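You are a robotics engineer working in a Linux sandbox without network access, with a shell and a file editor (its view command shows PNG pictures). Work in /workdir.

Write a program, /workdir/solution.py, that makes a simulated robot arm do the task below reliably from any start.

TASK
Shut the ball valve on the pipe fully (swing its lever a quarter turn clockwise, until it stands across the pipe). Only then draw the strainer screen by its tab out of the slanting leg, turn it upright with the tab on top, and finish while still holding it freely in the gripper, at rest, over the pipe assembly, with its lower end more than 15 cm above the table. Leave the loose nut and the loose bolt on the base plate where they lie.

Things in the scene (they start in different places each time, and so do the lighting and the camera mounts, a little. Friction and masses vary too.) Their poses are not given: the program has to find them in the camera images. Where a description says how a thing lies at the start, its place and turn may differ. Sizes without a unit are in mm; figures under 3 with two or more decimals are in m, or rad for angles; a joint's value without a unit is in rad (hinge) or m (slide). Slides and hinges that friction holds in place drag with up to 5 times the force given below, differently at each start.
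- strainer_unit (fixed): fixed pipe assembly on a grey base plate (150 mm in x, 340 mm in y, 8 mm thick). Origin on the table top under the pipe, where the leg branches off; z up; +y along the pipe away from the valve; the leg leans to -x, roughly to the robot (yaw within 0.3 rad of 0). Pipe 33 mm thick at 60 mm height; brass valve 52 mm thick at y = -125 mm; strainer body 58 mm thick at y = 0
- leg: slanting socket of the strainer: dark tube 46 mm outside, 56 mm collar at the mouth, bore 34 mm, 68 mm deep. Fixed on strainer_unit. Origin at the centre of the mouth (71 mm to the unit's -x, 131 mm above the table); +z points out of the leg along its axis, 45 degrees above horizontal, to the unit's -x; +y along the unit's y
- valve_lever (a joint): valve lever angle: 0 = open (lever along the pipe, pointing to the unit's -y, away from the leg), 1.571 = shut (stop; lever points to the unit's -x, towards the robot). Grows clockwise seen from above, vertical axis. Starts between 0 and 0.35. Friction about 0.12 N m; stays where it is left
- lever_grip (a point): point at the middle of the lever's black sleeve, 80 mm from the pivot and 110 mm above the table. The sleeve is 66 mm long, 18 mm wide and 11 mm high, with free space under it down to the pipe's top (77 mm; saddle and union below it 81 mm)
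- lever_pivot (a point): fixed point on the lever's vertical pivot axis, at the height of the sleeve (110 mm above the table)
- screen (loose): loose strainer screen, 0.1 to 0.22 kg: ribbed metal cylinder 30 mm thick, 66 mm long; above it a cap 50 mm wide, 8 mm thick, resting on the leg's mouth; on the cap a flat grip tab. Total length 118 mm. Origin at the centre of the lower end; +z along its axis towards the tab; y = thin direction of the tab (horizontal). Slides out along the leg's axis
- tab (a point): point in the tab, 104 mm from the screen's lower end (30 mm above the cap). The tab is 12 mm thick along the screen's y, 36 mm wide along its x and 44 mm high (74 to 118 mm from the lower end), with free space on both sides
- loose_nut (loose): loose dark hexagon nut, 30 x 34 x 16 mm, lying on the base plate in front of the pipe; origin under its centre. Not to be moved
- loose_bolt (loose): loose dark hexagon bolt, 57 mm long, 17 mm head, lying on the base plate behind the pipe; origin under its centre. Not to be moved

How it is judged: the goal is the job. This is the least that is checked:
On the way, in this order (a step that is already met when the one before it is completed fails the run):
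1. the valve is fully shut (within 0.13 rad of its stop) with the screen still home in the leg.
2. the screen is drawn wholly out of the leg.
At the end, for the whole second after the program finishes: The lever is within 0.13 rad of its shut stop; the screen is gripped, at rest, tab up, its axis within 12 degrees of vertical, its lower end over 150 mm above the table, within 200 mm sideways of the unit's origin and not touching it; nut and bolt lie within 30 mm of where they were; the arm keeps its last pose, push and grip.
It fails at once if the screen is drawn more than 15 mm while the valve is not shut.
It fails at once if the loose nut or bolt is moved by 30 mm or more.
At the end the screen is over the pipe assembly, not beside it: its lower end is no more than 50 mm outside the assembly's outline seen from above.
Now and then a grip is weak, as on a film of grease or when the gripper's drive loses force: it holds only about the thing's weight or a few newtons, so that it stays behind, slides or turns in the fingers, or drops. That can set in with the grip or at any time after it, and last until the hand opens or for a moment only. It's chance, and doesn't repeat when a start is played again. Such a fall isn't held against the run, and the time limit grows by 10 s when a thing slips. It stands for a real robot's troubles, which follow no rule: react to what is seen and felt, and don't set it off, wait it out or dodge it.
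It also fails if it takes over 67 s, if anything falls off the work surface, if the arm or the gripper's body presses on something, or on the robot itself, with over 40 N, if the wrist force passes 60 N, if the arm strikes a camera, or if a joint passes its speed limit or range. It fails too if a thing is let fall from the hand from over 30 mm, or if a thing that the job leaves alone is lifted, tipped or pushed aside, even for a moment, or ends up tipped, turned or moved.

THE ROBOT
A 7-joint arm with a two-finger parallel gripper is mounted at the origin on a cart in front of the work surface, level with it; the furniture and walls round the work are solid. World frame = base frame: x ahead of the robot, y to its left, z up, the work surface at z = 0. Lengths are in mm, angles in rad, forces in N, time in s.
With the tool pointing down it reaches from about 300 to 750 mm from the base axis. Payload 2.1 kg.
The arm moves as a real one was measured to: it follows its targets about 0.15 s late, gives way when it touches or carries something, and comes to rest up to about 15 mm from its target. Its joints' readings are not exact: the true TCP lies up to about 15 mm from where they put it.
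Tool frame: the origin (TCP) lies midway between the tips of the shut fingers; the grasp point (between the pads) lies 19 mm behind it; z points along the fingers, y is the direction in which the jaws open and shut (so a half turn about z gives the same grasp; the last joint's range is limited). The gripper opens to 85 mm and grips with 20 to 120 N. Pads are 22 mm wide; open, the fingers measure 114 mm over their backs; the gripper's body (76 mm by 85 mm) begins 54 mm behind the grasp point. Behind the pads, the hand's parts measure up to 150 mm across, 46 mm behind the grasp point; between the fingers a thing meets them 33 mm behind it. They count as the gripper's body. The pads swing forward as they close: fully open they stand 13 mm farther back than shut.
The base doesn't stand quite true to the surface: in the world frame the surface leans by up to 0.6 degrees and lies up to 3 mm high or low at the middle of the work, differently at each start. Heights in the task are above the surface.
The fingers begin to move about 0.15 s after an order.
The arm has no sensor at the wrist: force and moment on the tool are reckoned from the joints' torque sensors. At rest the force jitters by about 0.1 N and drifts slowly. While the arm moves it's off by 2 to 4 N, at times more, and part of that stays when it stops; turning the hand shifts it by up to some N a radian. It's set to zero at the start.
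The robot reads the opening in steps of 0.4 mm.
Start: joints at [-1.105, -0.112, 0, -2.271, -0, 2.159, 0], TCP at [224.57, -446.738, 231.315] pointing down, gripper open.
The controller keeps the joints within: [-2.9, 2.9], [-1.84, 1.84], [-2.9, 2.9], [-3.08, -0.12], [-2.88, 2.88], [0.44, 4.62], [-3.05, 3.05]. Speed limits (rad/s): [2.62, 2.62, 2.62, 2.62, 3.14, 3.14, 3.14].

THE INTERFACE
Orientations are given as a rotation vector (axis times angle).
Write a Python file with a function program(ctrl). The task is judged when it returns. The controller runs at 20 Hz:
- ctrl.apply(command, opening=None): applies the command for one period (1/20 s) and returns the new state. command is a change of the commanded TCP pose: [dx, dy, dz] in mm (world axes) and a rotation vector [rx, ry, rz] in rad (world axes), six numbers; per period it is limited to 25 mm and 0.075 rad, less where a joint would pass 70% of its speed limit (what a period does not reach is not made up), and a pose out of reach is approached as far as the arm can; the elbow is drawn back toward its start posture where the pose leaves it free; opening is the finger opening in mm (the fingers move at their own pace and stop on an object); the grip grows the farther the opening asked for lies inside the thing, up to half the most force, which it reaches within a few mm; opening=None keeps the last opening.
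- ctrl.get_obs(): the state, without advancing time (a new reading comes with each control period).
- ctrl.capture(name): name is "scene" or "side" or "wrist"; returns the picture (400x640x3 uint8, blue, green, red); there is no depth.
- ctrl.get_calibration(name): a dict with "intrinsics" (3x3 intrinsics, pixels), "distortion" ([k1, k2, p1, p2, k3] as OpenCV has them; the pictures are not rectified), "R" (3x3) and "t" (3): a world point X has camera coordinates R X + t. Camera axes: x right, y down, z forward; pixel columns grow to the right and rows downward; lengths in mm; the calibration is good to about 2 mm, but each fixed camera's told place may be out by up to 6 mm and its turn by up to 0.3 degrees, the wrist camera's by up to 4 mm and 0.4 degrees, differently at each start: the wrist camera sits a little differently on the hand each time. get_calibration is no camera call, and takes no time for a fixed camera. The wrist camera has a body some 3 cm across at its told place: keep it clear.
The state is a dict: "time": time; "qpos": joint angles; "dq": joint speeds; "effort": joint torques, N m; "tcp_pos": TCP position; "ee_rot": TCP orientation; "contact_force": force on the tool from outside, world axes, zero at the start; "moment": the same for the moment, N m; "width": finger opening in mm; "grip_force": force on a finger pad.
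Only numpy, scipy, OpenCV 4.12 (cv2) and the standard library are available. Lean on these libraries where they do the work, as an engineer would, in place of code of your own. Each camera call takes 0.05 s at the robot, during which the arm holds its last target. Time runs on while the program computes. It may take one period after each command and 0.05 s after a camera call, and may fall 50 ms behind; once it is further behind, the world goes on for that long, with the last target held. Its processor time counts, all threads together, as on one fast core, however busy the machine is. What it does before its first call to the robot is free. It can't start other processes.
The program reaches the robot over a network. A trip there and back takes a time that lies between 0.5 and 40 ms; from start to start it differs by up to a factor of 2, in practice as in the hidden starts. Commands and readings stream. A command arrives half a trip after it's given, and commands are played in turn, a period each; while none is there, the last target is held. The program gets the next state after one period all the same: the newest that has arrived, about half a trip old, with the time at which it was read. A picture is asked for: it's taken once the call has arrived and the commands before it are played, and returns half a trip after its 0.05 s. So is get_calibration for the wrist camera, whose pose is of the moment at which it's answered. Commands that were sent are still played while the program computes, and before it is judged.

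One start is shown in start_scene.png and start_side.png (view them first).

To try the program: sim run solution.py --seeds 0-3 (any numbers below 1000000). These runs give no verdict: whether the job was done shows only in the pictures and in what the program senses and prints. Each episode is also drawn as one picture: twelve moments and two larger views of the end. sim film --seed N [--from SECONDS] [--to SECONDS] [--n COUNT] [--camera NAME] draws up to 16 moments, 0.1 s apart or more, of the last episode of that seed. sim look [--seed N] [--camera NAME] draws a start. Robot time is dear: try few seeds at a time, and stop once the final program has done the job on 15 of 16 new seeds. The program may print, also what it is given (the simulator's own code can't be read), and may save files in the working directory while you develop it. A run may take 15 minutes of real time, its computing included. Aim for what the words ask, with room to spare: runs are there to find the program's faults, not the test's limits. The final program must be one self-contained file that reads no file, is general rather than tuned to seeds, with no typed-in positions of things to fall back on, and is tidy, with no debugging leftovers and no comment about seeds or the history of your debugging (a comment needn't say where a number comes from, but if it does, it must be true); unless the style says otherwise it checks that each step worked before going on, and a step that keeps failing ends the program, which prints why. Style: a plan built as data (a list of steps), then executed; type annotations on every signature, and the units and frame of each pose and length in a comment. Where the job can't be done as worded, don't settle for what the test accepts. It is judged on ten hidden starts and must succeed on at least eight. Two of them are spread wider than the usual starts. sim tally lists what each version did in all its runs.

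```bash
cd /workdir; ls -la; sim --help; nproc; python3 -V
```

View /workdir/start_scene.png

View /workdir/start_side.png

```text
total 744
drwxr-xr-x  3 agent agent   4096 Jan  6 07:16 .
drwxr-xr-x 23 root  root    4096 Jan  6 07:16 ..
drwxr-xr-x  2 agent agent   4096 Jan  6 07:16 pics
-rw-r--r--  1 agent agent 387489 Jan  1  1970 start_scene.png
-rw-r--r--  1 agent agent 359405 Jan  1  1970 start_side.png
usage: sim [-h] {run,look,film,tally} ...

positional arguments:
  {run,look,film,tally}

options:
  -h, --help            show this help message and exit
4
Python 3.13.15
```

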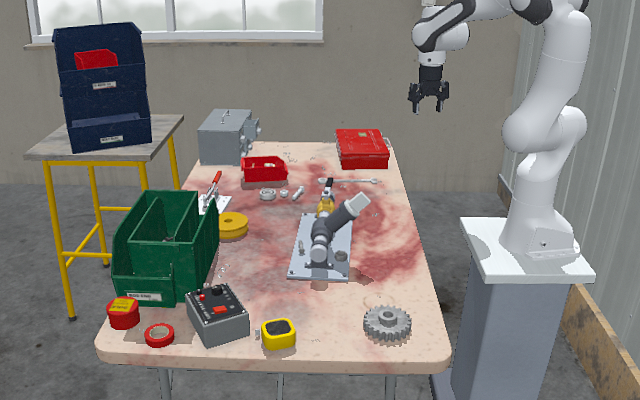

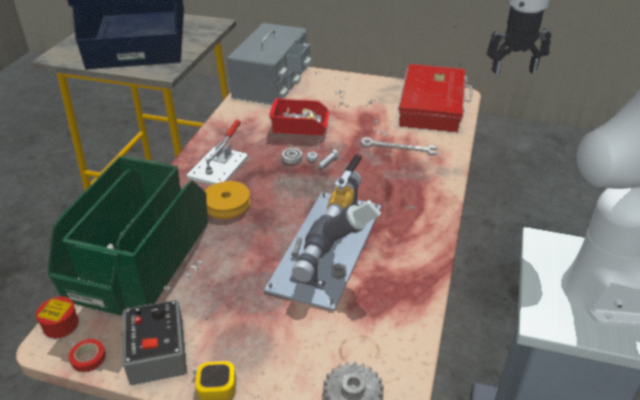

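```bash
cd /workdir; for c in run look film tally; do sim $c --help; done; ls pics; sim tally; for s in 1 2 3; do sim look --seed $s; done; sim look --seed 1 --camera wrist; python3 -c "import cv2,scipy,numpy;print(cv2.__version__,scipy.__version__,numpy.__version__)"; pip list 2>/dev/null
```

```text
usage: sim run [-h] [--seeds SEEDS] [--film] program

positional arguments:
  program

options:
  -h, --help     show this help message and exit
  --seeds SEEDS
  --film
usage: sim look [-h] [--seed SEED] [--camera CAMERA]

options:
  -h, --help       show this help message and exit
  --seed SEED
  --camera CAMERA
usage: sim film [-h] [--seed SEED] [--from START] [--to STOP] [--n N]
                [--camera CAMERA]

options:
  -h, --help       show this help message and exit
  --seed SEED
  --from START
  --to STOP
  --n N
  --camera CAMERA
usage: sim tally [-h] [program]

positional arguments:
  program

options:
  -h, --help  show this help message and exit
no runs yet
picture: /workdir/pics/look_1.png
picture: /workdir/pics/look_2.png
picture: /workdir/pics/look_3.png
picture: /workdir/pics/look_4.png
4.12.0 1.16.1 2.3.5
```

View /workdir/pics/look_1.png

View /workdir/pics/look_2.png

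View /workdir/pics/look_3.png

View /workdir/pics/look_4.png

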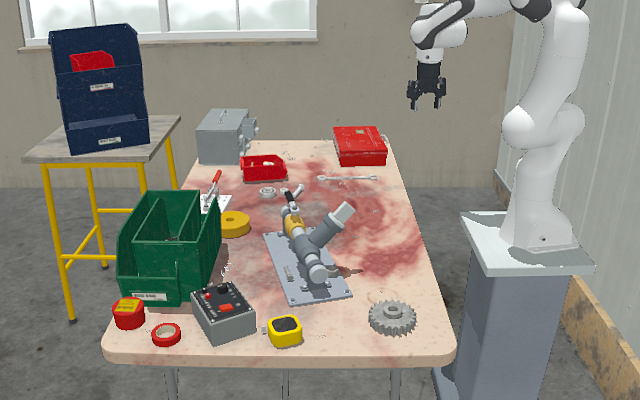

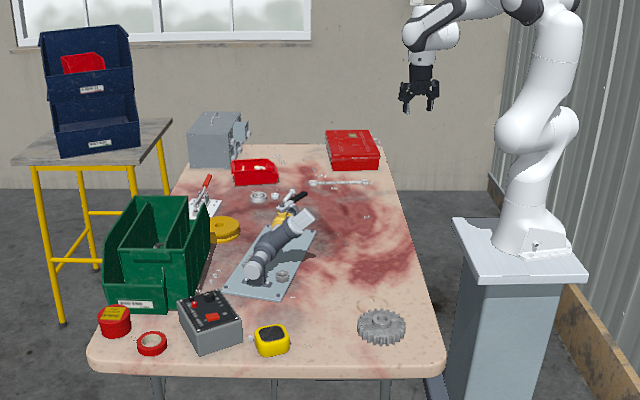

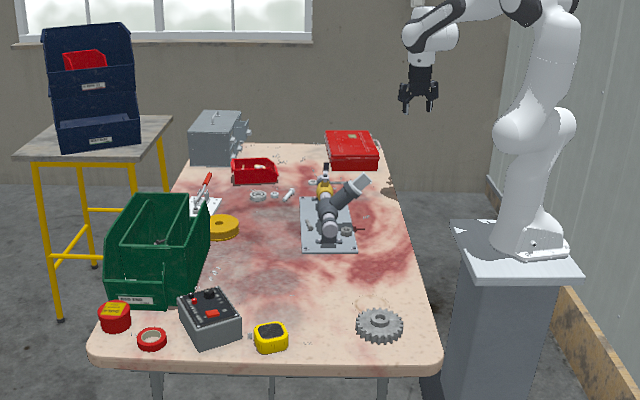

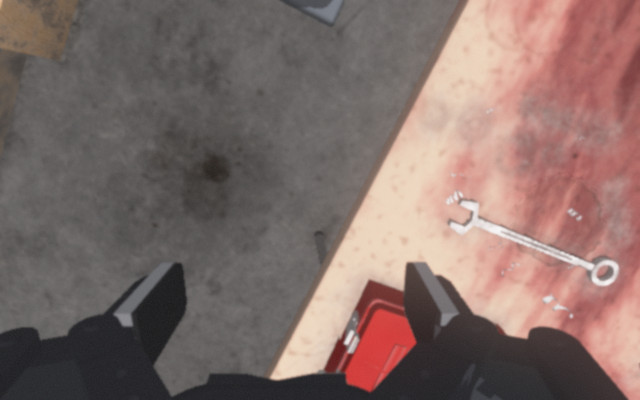

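```bash
cd /workdir; mkdir -p d; cat > p0.py <<'E'
import numpy as np, cv2
from scipy.spatial.transform import Rotation as Ro
np.set_printoptions(precision=4,suppress=True)
def program(ctrl):
    o=ctrl.get_obs(); print(o)
    for n in ['scene','side','wrist']:
        c=ctrl.get_calibration(n); print(n,c); R=np.array(c['R']);t=np.array(c['t']); print('pos',-R.T@t)
    Rt=Ro.from_rotvec(o['ee_rot']).as_matrix()
    print(Rt); print('cam in tool',Rt.T@(-R.T@t-o['tcp_pos'])); print(Rt.T@R.T)
E
sim run p0.py --seeds 0
```

```text
seed 0: ran (1.32 s)
  peaks (forces smoothed over 0.04 s; joint_speed as a share of its limit): {'wrist_N': 0.05, 'joint_speed': 0.0}
  printed:
    {'time': 0.0, 'qpos': array([-1.105 , -0.1077,  0.    , -2.2703, -0.    ,  2.1592,  0.    ]), 'dq': array([-0.0012, -0.0003, -0.0013,  0.0003,  0.0004,  0.0018,  0.0005]), 'effort': array([ -0.0821, -27.4487,  -0.1697,  23.3459,   0.6606,   2.5003,
            -0.0486]), 'tcp_pos': array([ 224.4959, -446.5788,  229.5967]), 'ee_rot': array([-2.6727,  1.6479,  0.0045]), 'contact_force': array([0., 0., 0.]), 'moment': array([-0.0028, -0.0018, -0.0043]), 'grip_force': 0.0, 'width': 85.272}
    scene {'intrinsics': array([[547.1114,   0.    , 315.8512],
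           [  0.    , 547.1114, 197.886 ],
           [  0.    ,   0.    ,   1.    ]]), 'distortion': array([-0.1578,  0.    ,  0.    ,  0.    ,  0.    ]), 'R': array([[-0.9994,  0.028 , -0.0198],
           [ 0.03  ,  0.4307, -0.902 ],
           [-0.0168, -0.9021, -0.4313]]), 't': array([ 543.8808,  105.8176, 1495.9582])}
    pos [ 565.4594 1288.6476  751.3572]
    side {'intrinsics': array([[607.3677,   0.    , 323.3148],
           [  0.    , 607.3677, 192.8613],
           [  0.    ,   0.    ,   1.    ]]), 'distortion': array([-0.0255,  0.    ,  0.    ,  0.    ,  0.    ]), 'R': array([[-0.9671, -0.2541, -0.0122],
           [-0.144 ,  0.5861, -0.7973],
           [ 0.2097, -0.7693, -0.6034]]), 't': array([ 526.4039,  201.5603, 1246.0178])}
    pos [276.7589 974.2266 919.0076]
    wrist {'intrinsics': array([[368.7857,   0.    , 318.0451],
           [  0.    , 368.7857, 198.2526],
           [  0.    ,   0.    ,   1.    ]]), 'distortion': array([-0.0269,  0.    ,  0.    ,  0.    ,  0.    ]), 'R': array([[ 0.8934,  0.4492,  0.0012],
           [ 0.4322, -0.8604,  0.27  ],
           [ 0.1223, -0.2407, -0.9629]]), 't': array([  -6.6945, -515.6342,  241.4592])}
    pos [ 199.3284 -382.5265  371.7091]
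    [[ 0.4491 -0.8935 -0.0015]
     [-0.8935 -0.4491  0.003 ]
     [-0.0034  0.     -1.    ]]
    cam in tool [ -69.0085   -6.2806 -141.8817]
    [[-0.0001  0.962   0.2732]
     [-1.      0.0002 -0.0012]
     [-0.0012 -0.2732  0.962 ]]
1 run
```

```bash
cd /workdir; cat > p1.py <<'E'
import numpy as np, cv2, pickle, time, os
from scipy.spatial.transform import Rotation as Ro
np.set_printoptions(precision=2,suppress=True,linewidth=150)
def program(ctrl):
    o=ctrl.get_obs(); shots=[]; log=[]
    P=np.array(o['tcp_pos']); R=Ro.from_rotvec(o['ee_rot'])
    def shot(n):
        im=ctrl.capture(n); c=ctrl.get_calibration(n); o=ctrl.get_obs(); shots.append((n,im,c,o))
        if n=='wrist':
            Rt=Ro.from_rotvec(o['ee_rot']).as_matrix(); print('cam in tool',Rt.T@(-c['R'].T@c['t']-o['tcp_pos']), Ro.from_matrix(Rt.T@c['R'].T).as_rotvec()*100)
    def move(p,r,T,op=None):
        nonlocal P,R
        p=np.array(p,float);p0=P.copy();r0=R;rv=(r*r0.inv()).as_rotvec();n=int(T*20)
        for i in range(1,n+13):
            s=min(1,i/n);s=s**3*(10-15*s+6*s*s)
            pn=p0+s*(p-p0);rn=Ro.from_rotvec(rv*s)*r0
            o=ctrl.apply(np.r_[pn-P,(rn*R.inv()).as_rotvec()],op);P=pn;R=rn;log.append((P,R.as_rotvec(),o))
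        print(o['time'],'err',o['tcp_pos']-P,(Ro.from_rotvec(o['ee_rot'])*R.inv()).as_rotvec()*100,o['qpos'],o['contact_force'])
    shot('scene');shot('side');shot('wrist')
    D=Ro.from_rotvec([np.pi,0,0])
    move([490,-40,320],D,3);shot('wrist');shot('scene');shot('side')
    move([470,-40,230],D,1,0);shot('wrist')
    move([370,0,260],Ro.from_rotvec([0,-.785,0])*D,2,85);shot('wrist');shot('scene');shot('side')
    pickle.dump((shots,log),open('d/p1_%d.pkl'%len(os.listdir('d')),'wb'))
E
sim run p1.py --seeds 1-3; ls d
cat > sh.py <<'E'
import pickle,sys,cv2,numpy as np
ims=[]
for f in sys.argv[1:]:
    s=pickle.load(open(f,'rb'))[0]
    ims.append(np.hstack([s[i][1] for i in (3,6,7)]))
cv2.imwrite('v.png',np.vstack(ims))
E
python3 sh.py d/*.pkl
```

View /workdir/v.png

```text
seed 1: ran (10.04 s)
  peaks (forces smoothed over 0.04 s; joint_speed as a share of its limit): {'wrist_N': 1.31, 'joint_speed': 0.7}
  printed:
    cam in tool [ -69.01   -6.29 -141.88] [ -21.63   21.81 -155.98]
    3.8583 err [ 2.02  1.32 -1.65] [ 0.38 -2.72 -1.38] [-0.35 -0.23  0.25 -2.17  0.07  1.97 -0.12] [ 2.11  6.69 -0.42]
    cam in tool [ -69.01   -6.28 -141.89] [ -21.63   21.81 -155.98]
    5.7333 err [-2.3   1.98 -0.11] [ 1.37  1.78 -0.08] [-0.24 -0.19  0.15 -2.35  0.05  2.15 -0.12] [2.33 6.49 1.78]
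    cam in tool [ -69.01   -6.28 -141.88] [ -21.62   21.81 -155.98]
    8.45 err [12.41 -5.9   2.25] [ 0.05 10.63 -1.55] [-0.62 -1.3   0.83 -3.07  1.29  2.34 -0.79] [-0.3   5.58  3.22]
    cam in tool [ -69.     -6.29 -141.89] [ -21.62   21.81 -155.98]
seed 2: ran (9.97 s)
  peaks (forces smoothed over 0.04 s; joint_speed as a share of its limit): {'wrist_N': 1.27, 'joint_speed': 0.7}
  printed:
    cam in tool [ -69.     -6.28 -141.9 ] [ -21.63   21.82 -155.97]
    3.85 err [ 2.    1.3  -1.65] [ 0.38 -2.71 -1.37] [-0.35 -0.23  0.25 -2.17  0.07  1.97 -0.12] [0.98 0.18 1.09]
    cam in tool [ -69.01   -6.29 -141.9 ] [ -21.63   21.82 -155.98]
    5.7083 err [-2.34  1.98 -0.13] [ 1.38  1.78 -0.08] [-0.24 -0.19  0.15 -2.35  0.05  2.15 -0.12] [-0.18  1.05  0.8 ]
    cam in tool [ -69.     -6.28 -141.9 ] [ -21.63   21.81 -155.98]
    8.4083 err [12.4  -5.89  2.26] [ 0.06 10.63 -1.55] [-0.62 -1.3   0.83 -3.07  1.29  2.34 -0.79] [-0.58  1.1   1.31]
    cam in tool [ -69.     -6.28 -141.9 ] [ -21.63   21.82 -155.98]
seed 3: ran (9.88 s)
  peaks (forces smoothed over 0.04 s; joint_speed as a share of its limit): {'wrist_N': 1.27, 'joint_speed': 0.7}
  printed:
    cam in tool [ -69.01   -6.29 -141.88] [ -21.62   21.81 -155.98]
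    3.825 err [ 1.99  1.31 -1.66] [ 0.38 -2.71 -1.36] [-0.35 -0.23  0.25 -2.17  0.07  1.97 -0.12] [-1.87 -1.38 -2.01]
    cam in tool [ -69.01   -6.28 -141.88] [ -21.62   21.81 -155.98]
    5.6583 err [-2.33  1.97 -0.12] [ 1.37  1.77 -0.06] [-0.24 -0.19  0.15 -2.35  0.05  2.15 -0.12] [-0.73 -0.1  -2.38]
    cam in tool [ -69.01   -6.29 -141.88] [ -21.63   21.81 -155.98]
    8.35 err [12.39 -5.91  2.23] [ 0.05 10.64 -1.55] [-0.62 -1.3   0.83 -3.07  1.29  2.34 -0.79] [-1.3  -0.61 -2.13]
    cam in tool [ -69.01   -6.29 -141.89] [ -21.63   21.81 -155.98]
seed 1 drawn, picture: /workdir/pics/film_4_1.png
seed 2 drawn, picture: /workdir/pics/film_4_2.png
seed 3 drawn, picture: /workdir/pics/film_4_3.png
3 run
p1_0.pkl
p1_1.pkl
p1_2.pkl
```

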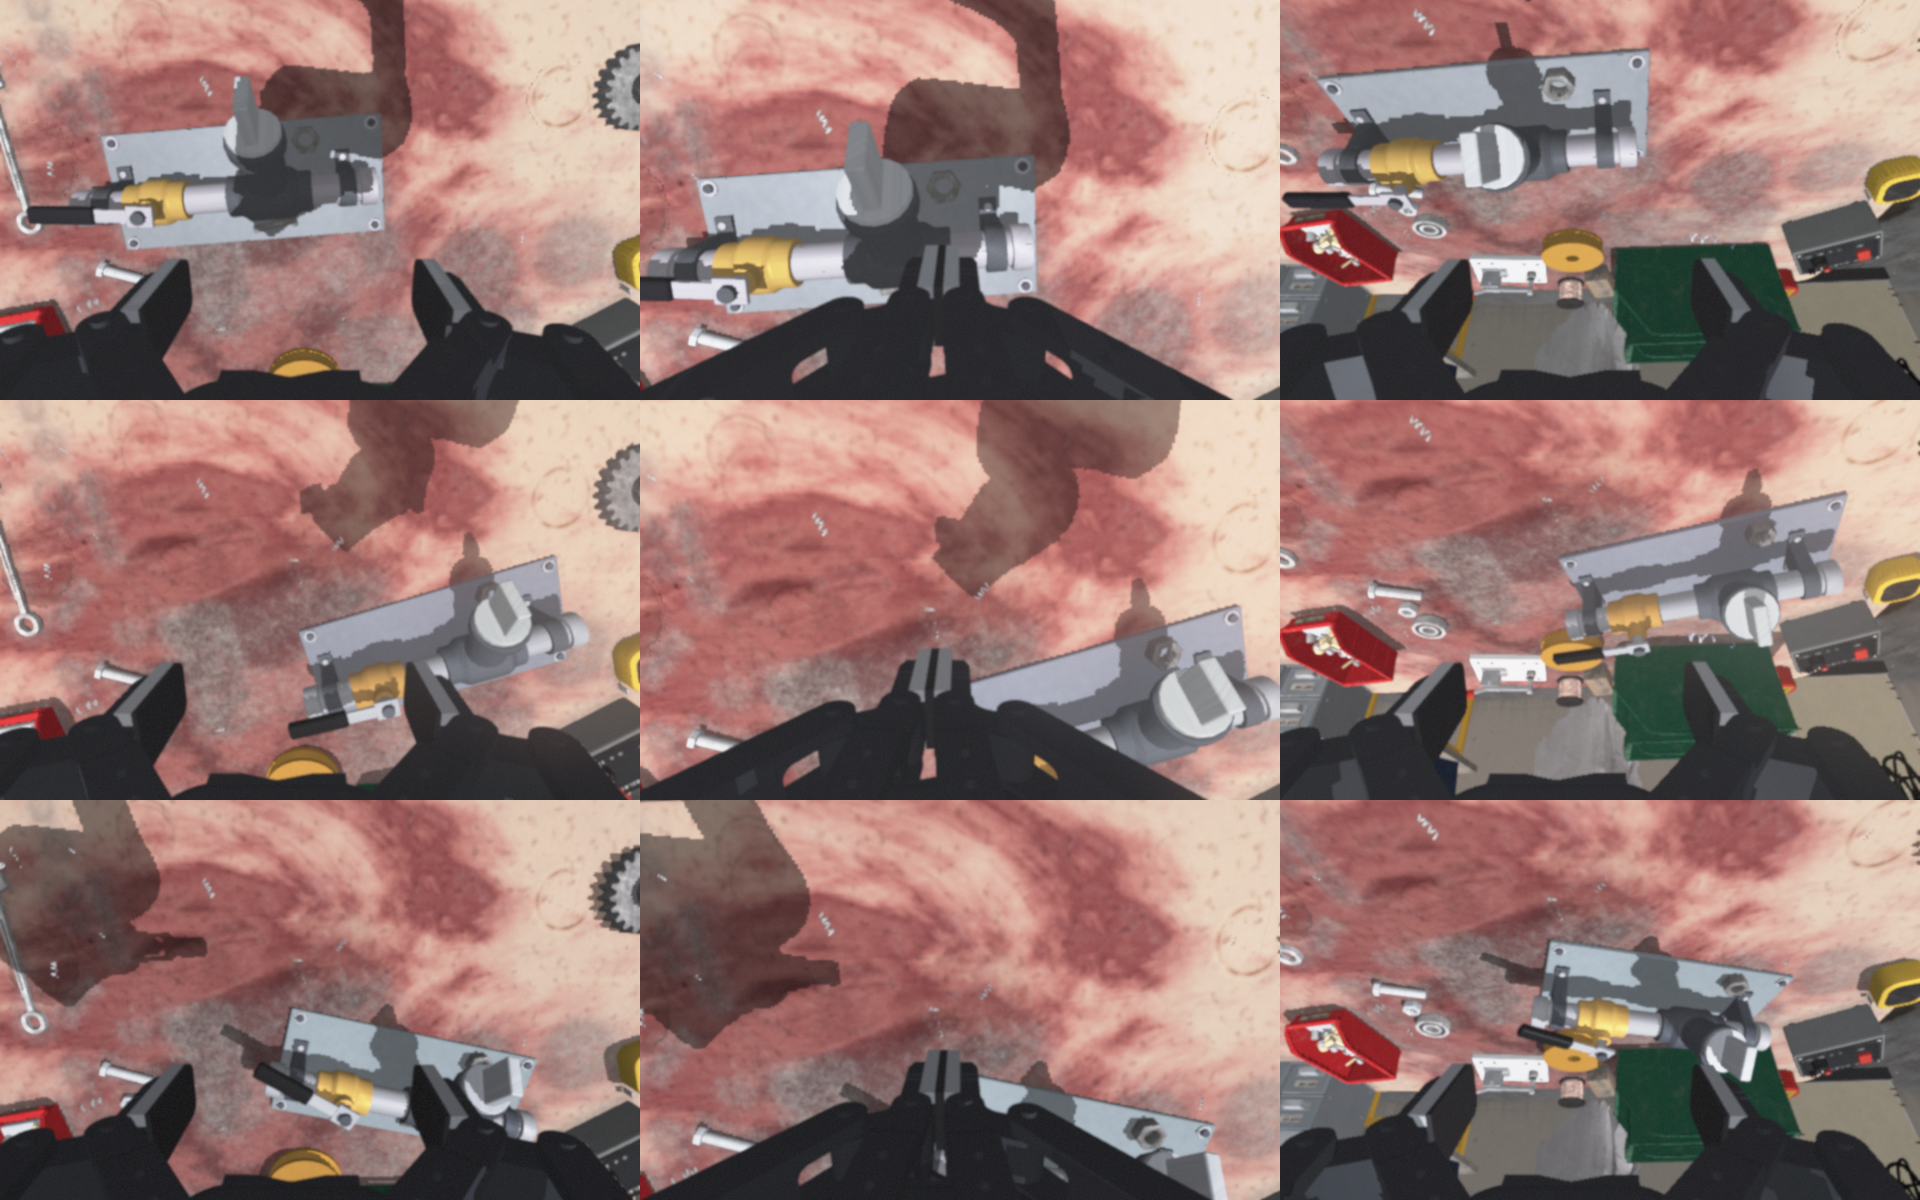

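```bash
cd /workdir; cat > k.py <<'E'
import pickle,numpy as np,cv2
from scipy.spatial.transform import Rotation as Ro
np.set_printoptions(precision=3,suppress=True,linewidth=150)
DH=[(0,333,0),(0,0,-1),(0,316,1),(82.5,0,1),(-82.5,384,-1),(0,0,1),(88,0,1)]
def fk(q):
    T=np.eye(4)
    for (a,d,al),t in zip(DH,q):
        al*=np.pi/2;c,s,ca,sa=np.cos(t),np.sin(t),np.cos(al),np.sin(al)
        T=T@np.array([[c,-s,0,a],[s*ca,c*ca,-sa,-sa*d],[s*sa,c*sa,ca,ca*d],[0,0,0,1]])
    return T
S,log=pickle.load(open('d/p1_0.pkl','rb'))
for P,r,o in log[::30]:
    T=fk(o['qpos']);print(T[:3,:3].T@(o['tcp_pos']-T[:3,3]),Ro.from_matrix(T[:3,:3].T@Ro.from_rotvec(o['ee_rot']).as_matrix()).as_rotvec())
for P,r,o in log[40:105:2]: print(round(o['time'],3),P,o['tcp_pos']-P,(Ro.from_rotvec(o['ee_rot'])*Ro.from_rotvec(r).inv()).as_rotvec(),o['contact_force'],round(o['width'],1),round(o['grip_force'],1))
z=lambda im,x,y,w,h,k:cv2.resize(im[y:y+h,x:x+w],None,fx=k,fy=k,interpolation=cv2.INTER_CUBIC)
cv2.imwrite('v.png',np.vstack([z(S[3][1],10,60,400,200,4),z(S[7][1],0,30,400,200,4)]))
rows=[]
for i in range(3):
    S=pickle.load(open(f'd/p1_{i}.pkl','rb'))[0]
    rows.append(np.hstack([z(S[0][1],200,160,200,160,4),z(S[1][1],220,140,200,160,4)]))
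cv2.imwrite('v2.png',np.vstack(rows))
E
python3 k.py
```

View /workdir/v.png

View /workdir/v2.png

```text
[ -0.   -0.  280.4] [ 0.  0. -0.]
[ -0.   -0.  280.4] [ 0.  0. -0.]
[ -0.   -0.  280.4] [ 0.  0. -0.]
[  0.   -0.  280.4] [ 0.  0. -0.]
[  0.   -0.  280.4] [ 0.  0. -0.]
[ -0.   -0.  280.4] [ 0. -0.  0.]
2.275 [ 440.666 -115.55   303.202] [-19.906 -34.643  -9.009] [-0.028 -0.022 -0.125] [-1.561 -0.58  -1.45 ] 85.3 0.0
2.375 [452.368 -97.63  307.186] [-19.239 -31.183  -6.675] [-0.03  -0.028 -0.116] [-1.635 -0.792 -1.642] 85.3 0.0
2.475 [462.517 -82.088 310.642] [-17.497 -27.259  -5.342] [-0.03  -0.032 -0.105] [-1.038 -0.895 -2.543] 85.3 0.0
2.575 [471.011 -69.079 313.534] [-14.815 -22.976  -4.86 ] [-0.026 -0.034 -0.093] [-1.746  0.255 -1.068] 85.3 0.0
2.675 [477.809 -58.669 315.849] [-11.638 -18.499  -4.638] [-0.02  -0.034 -0.081] [-2.9   -0.364 -2.575] 85.3 0.0
2.775 [482.935 -50.82  317.594] [ -8.332 -13.9    -4.22 ] [-0.013 -0.034 -0.069] [-0.857 -0.422 -1.396] 85.3 0.0
2.875 [486.487 -45.379 318.804] [-5.227 -9.335 -3.656] [-0.007 -0.033 -0.056] [-1.028 -1.493 -0.31 ] 85.3 0.0
2.975 [488.649 -42.069 319.54 ] [-2.435 -4.916 -3.066] [-0.002 -0.032 -0.045] [-0.913 -0.486 -2.298] 85.3 0.0
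3.075 [489.693 -40.471 319.895] [-0.128 -1.208 -2.558] [ 0.001 -0.031 -0.035] [-0.991 -0.313 -1.673] 85.3 0.0
3.175 [489.988 -40.018 319.996] [ 1.453  1.067 -2.188] [ 0.001 -0.029 -0.027] [-0.8   -0.554 -1.636] 85.3 0.0
3.275 [490. -40. 320.] [ 2.156  1.728 -1.957] [ 0.002 -0.028 -0.022] [-1.209 -1.082 -1.737] 85.3 0.0
3.375 [490. -40. 320.] [ 2.228  1.378 -1.909] [ 0.002 -0.027 -0.021] [-1.192 -1.565 -1.703] 85.3 0.0
3.475 [490. -40. 320.] [ 2.121  1.082 -1.874] [ 0.003 -0.027 -0.02 ] [-1.147 -1.37  -1.97 ] 85.3 0.0
3.575 [490. -40. 320.] [ 2.045  1.105 -1.798] [ 0.003 -0.027 -0.018] [-1.558 -1.499 -1.694] 85.3 0.0
3.675 [490. -40. 320.] [ 2.031  1.245 -1.693] [ 0.003 -0.027 -0.016] [-1.787 -1.598 -2.071] 85.3 0.0
3.775 [490. -40. 320.] [ 2.02   1.318 -1.652] [ 0.004 -0.027 -0.014] [-1.805 -1.336 -2.076] 85.3 0.0
4.108 [489.977 -40.    319.896] [ 1.984  1.368 -1.669] [ 0.005 -0.027 -0.011] [-1.952 -1.085 -1.815] 85.3 0.0
4.208 [489.468 -40.    317.605] [2.493 1.417 0.596] [ 0.005 -0.027 -0.011] [-2.113 -1.036 -1.83 ] 85.3 0.0
4.308 [487.93  -40.    310.684] [3.998 1.384 7.33 ] [ 0.005 -0.026 -0.01 ] [-2.131 -1.143 -1.68 ] 75.5 0.0
4.408 [485.297 -40.    298.835] [ 6.417  1.431 17.463] [ 0.006 -0.023 -0.008] [-2.548 -1.156 -0.657] 61.3 0.0
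4.508 [481.863 -40.    283.381] [ 6.6    1.668 25.926] [ 0.009 -0.009 -0.008] [-2.42  -0.788  0.749] 46.4 0.0
4.608 [478.137 -40.    266.619] [ 4.037  1.981 29.459] [ 0.013  0.013 -0.008] [-1.511 -0.138  0.258] 31.0 0.0
4.708 [474.703 -40.    251.165] [ 3.035  2.03  27.703] [ 0.014  0.022 -0.007] [-2.306  0.305 -1.198] 15.0 0.0
4.808 [472.07  -40.    239.316] [ 1.676  2.124 21.354] [ 0.015  0.026 -0.007] [-1.795  0.997 -0.673] 0.7 0.0
4.908 [470.532 -40.    232.395] [-0.269  2.178 12.73 ] [ 0.015  0.027 -0.006] [-2.666  0.197 -2.207] 0.0 0.0
5.008 [470.023 -40.    230.104] [-2.2    2.131  4.549] [ 0.014  0.026 -0.006] [-2.43  -0.542 -3.16 ] 0.0 0.0
5.108 [470. -40. 230.] [-3.199  2.107 -0.038] [ 0.014  0.023 -0.005] [-1.183 -0.872 -2.178] 0.0 0.0
5.208 [470. -40. 230.] [-2.854  2.082 -0.608] [ 0.013  0.02  -0.004] [-1.077 -0.297 -2.151] 0.0 0.0
5.308 [470. -40. 230.] [-2.405  2.05  -0.391] [ 0.013  0.018 -0.003] [-0.918  0.017 -2.32 ] 0.0 0.0
5.408 [470. -40. 230.] [-2.352  2.024 -0.293] [ 0.014  0.018 -0.003] [-0.839 -0.089 -2.448] 0.0 0.0
5.508 [470. -40. 230.] [-2.337  1.987 -0.213] [ 0.014  0.018 -0.002] [-0.853 -0.219 -2.328] 0.0 0.0
5.608 [470. -40. 230.] [-2.34   1.982 -0.151] [ 0.014  0.018 -0.001] [-0.735 -0.002 -2.254] 0.0 0.0
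5.8 [469.985 -39.994 230.005] [-2.3    1.973 -0.032] [0.014 0.018 0.   ] [-0.369 -0.096 -2.255] 0.0 0.0
```

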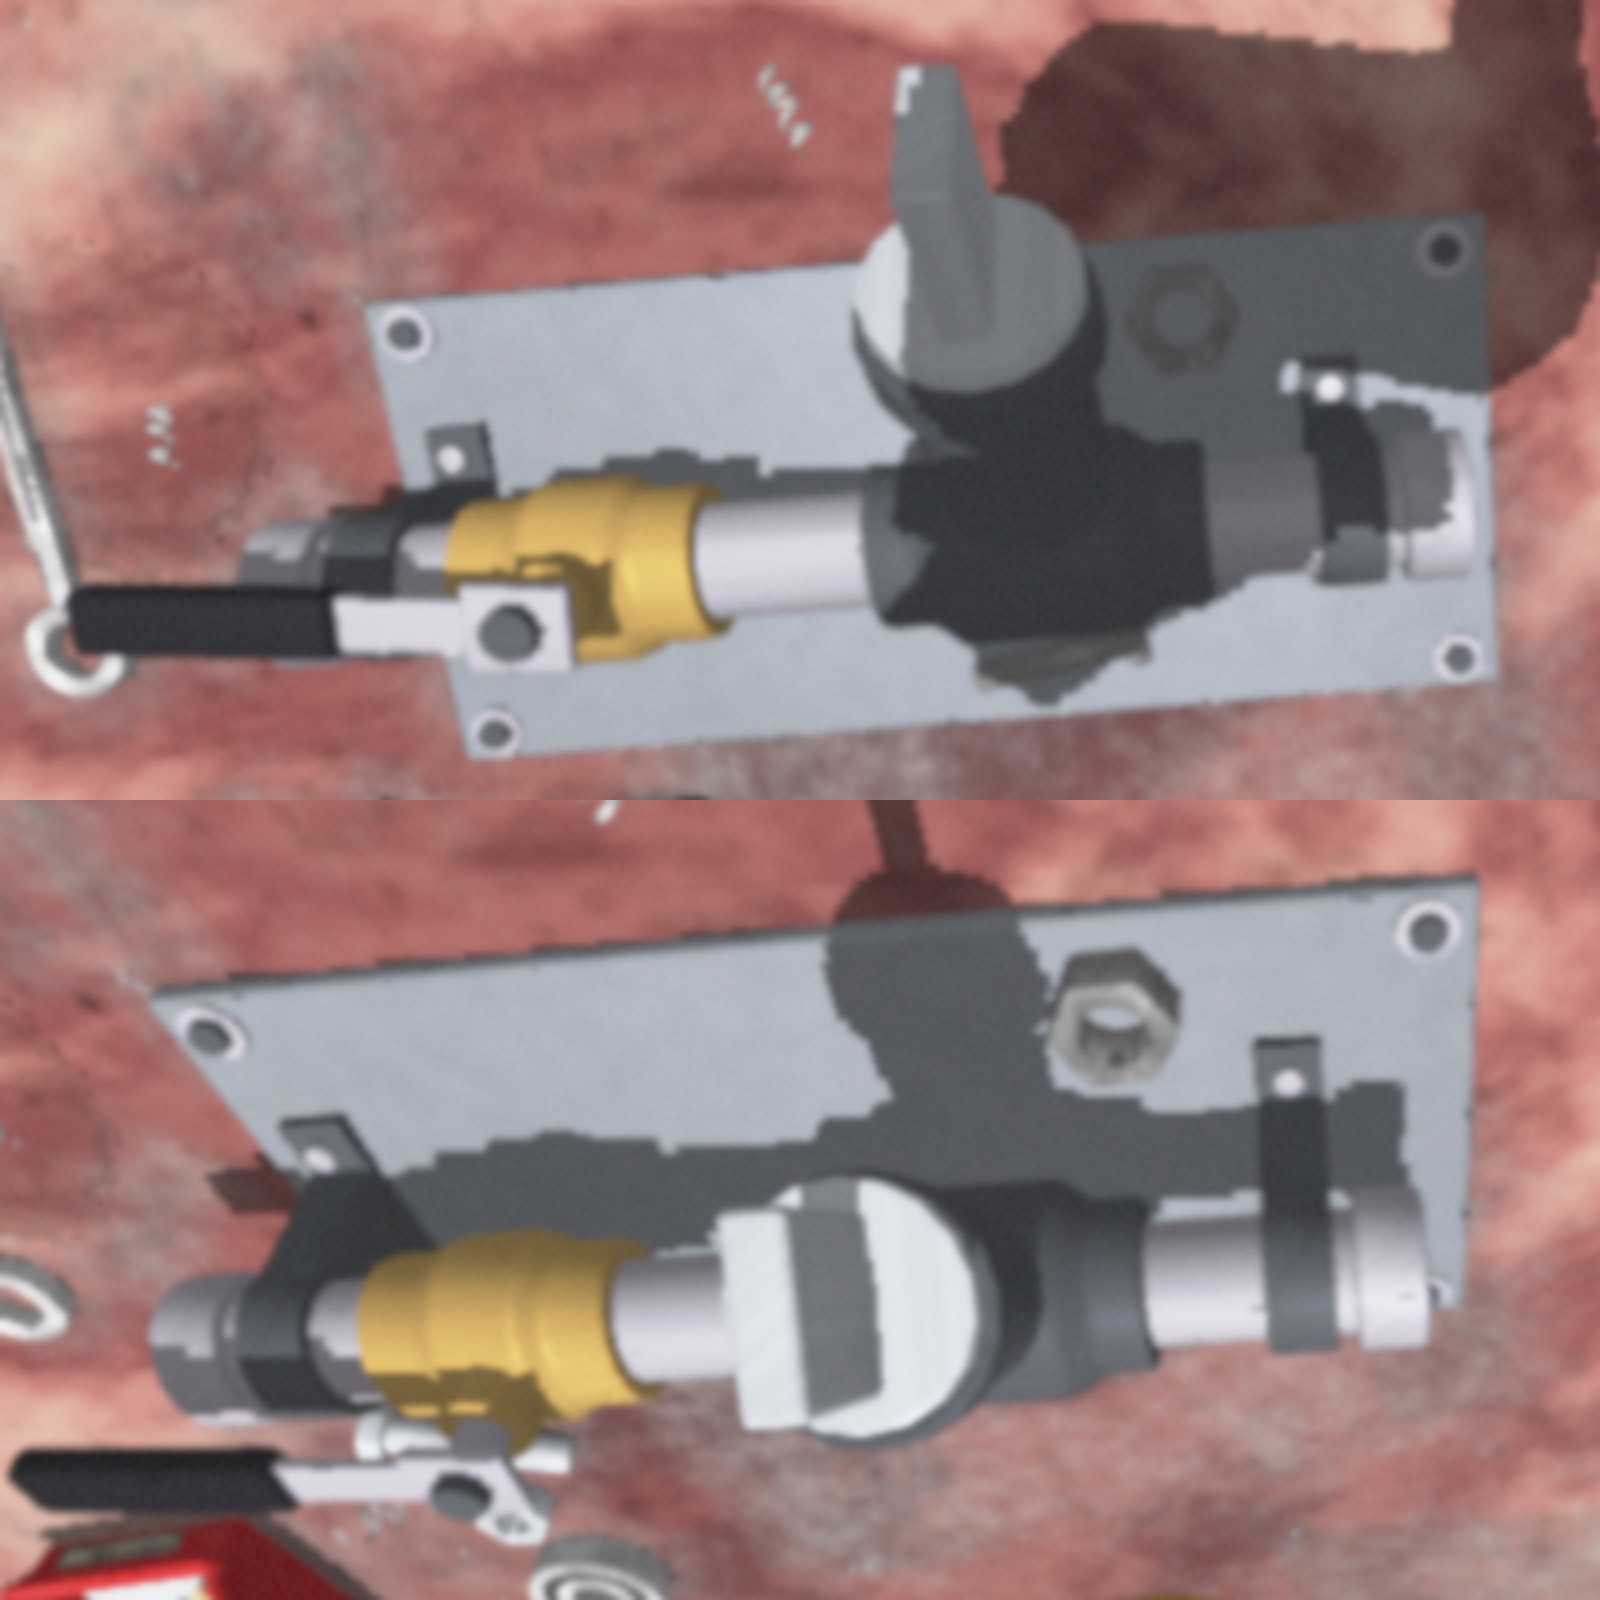

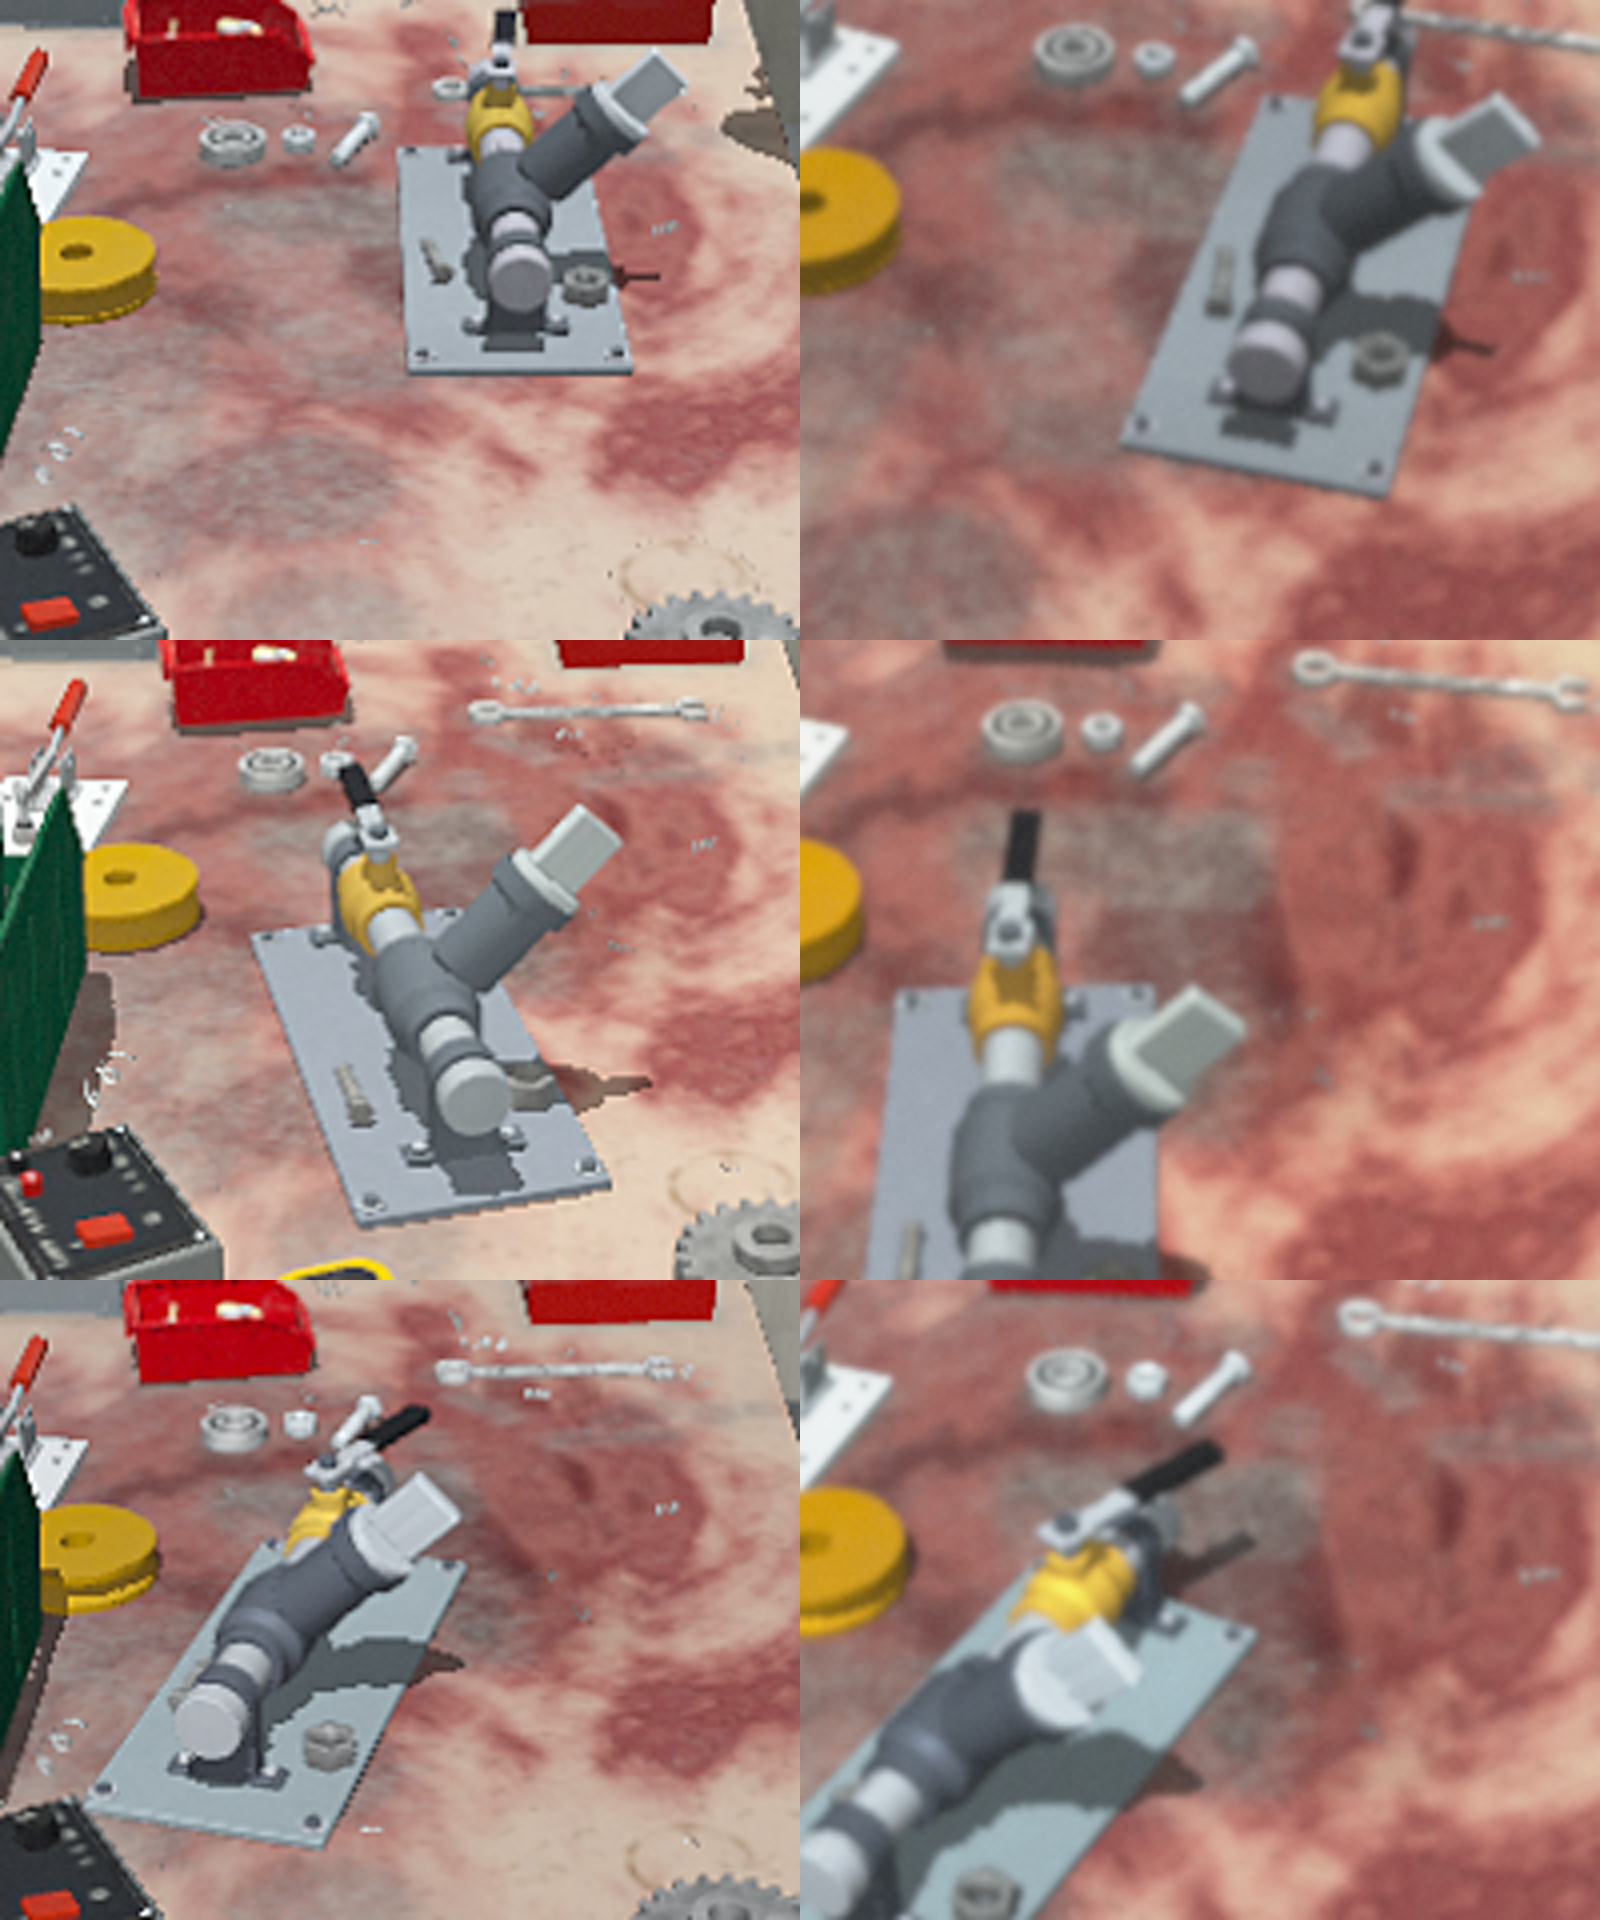

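```bash
cd /workdir; cat > m.py <<'E'
import pickle,numpy as np,cv2
np.set_printoptions(precision=1,suppress=True,linewidth=150)
S,log=pickle.load(open('d/p1_0.pkl','rb'))
c=S[3][2]
def bp(X,Y,z):
    u=cv2.undistortPoints(np.array([[[10+X/4-.375,60+Y/4-.375]]]),c['intrinsics'],c['distortion'])[0,0]
    d=c['R'].T@np.r_[u,1];o=-c['R'].T@c['t'];return o+d*(z-o[2])/d[2]
C=np.array([bp(*p,8) for p in [(364,305),(1484,214),(1497,680),(471,760)]]);print(C,np.linalg.norm(C-np.roll(C,1,0),axis=1))
ey=C[1]-C[0]+C[2]-C[3];ey/=np.linalg.norm(ey);ex=np.array([ey[1],-ey[0],0]);m=C.mean(0);print(m,ey)
for n,p in dict(piv=(510,633,118),sl0=(335,625,115),sl1=(72,622,115),tabtop=(942,200,179),b0=(445,540,80),b1=(695,550,80),s0=(862,550,82),s1=(1208,520,82),e0=(243,550,78),e1=(1470,510,78),sad0=(322,560,81),sad1=(395,560,81),sad2=(1318,560,81),sad3=(1388,560,81),w1=(405,335,10),w2=(1443,250,10),bm0=(520,490,70),bm1=(645,482,70),hub0=(462,585,113),hub1=(575,668,113),f=(428,428,12),f2=(1355,357,12)).items():
    d=bp(*p)-m;print(n,round(d@ex,1),round(d@ey,1))
E
python3 m.py
```

```text
[[ 476.8 -296.4    8. ]
 [ 454.7   44.8    8. ]
 [ 604.9   54.8    8. ]
 [ 629.3 -288.7    8. ]] [152.7 341.9 150.6 344.4]
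[ 541.4 -121.4    8. ] [-0.1  1.   0. ]
piv -3.7 -89.0
sl0 -8.3 -134.2
sl1 -14.5 -201.1
tabtop -101.3 43.6
b0 -18.9 -121.4
b1 -10.5 -54.4
s0 -7.5 -8.9
s1 -8.2 83.9
e0 -20.1 -178.9
e1 -4.2 154.0
sad0 -16.3 -155.8
sad1 -14.7 -135.8
sad2 5.6 112.4
sad3 7.1 131.1
w1 -66.4 -158.7
w2 -65.9 158.7
bm0 -28.6 -103.1
bm1 -28.0 -68.4
hub0 -15.5 -100.9
hub1 8.6 -77.4
f -37.6 -157.4
f2 -36.1 130.4
```

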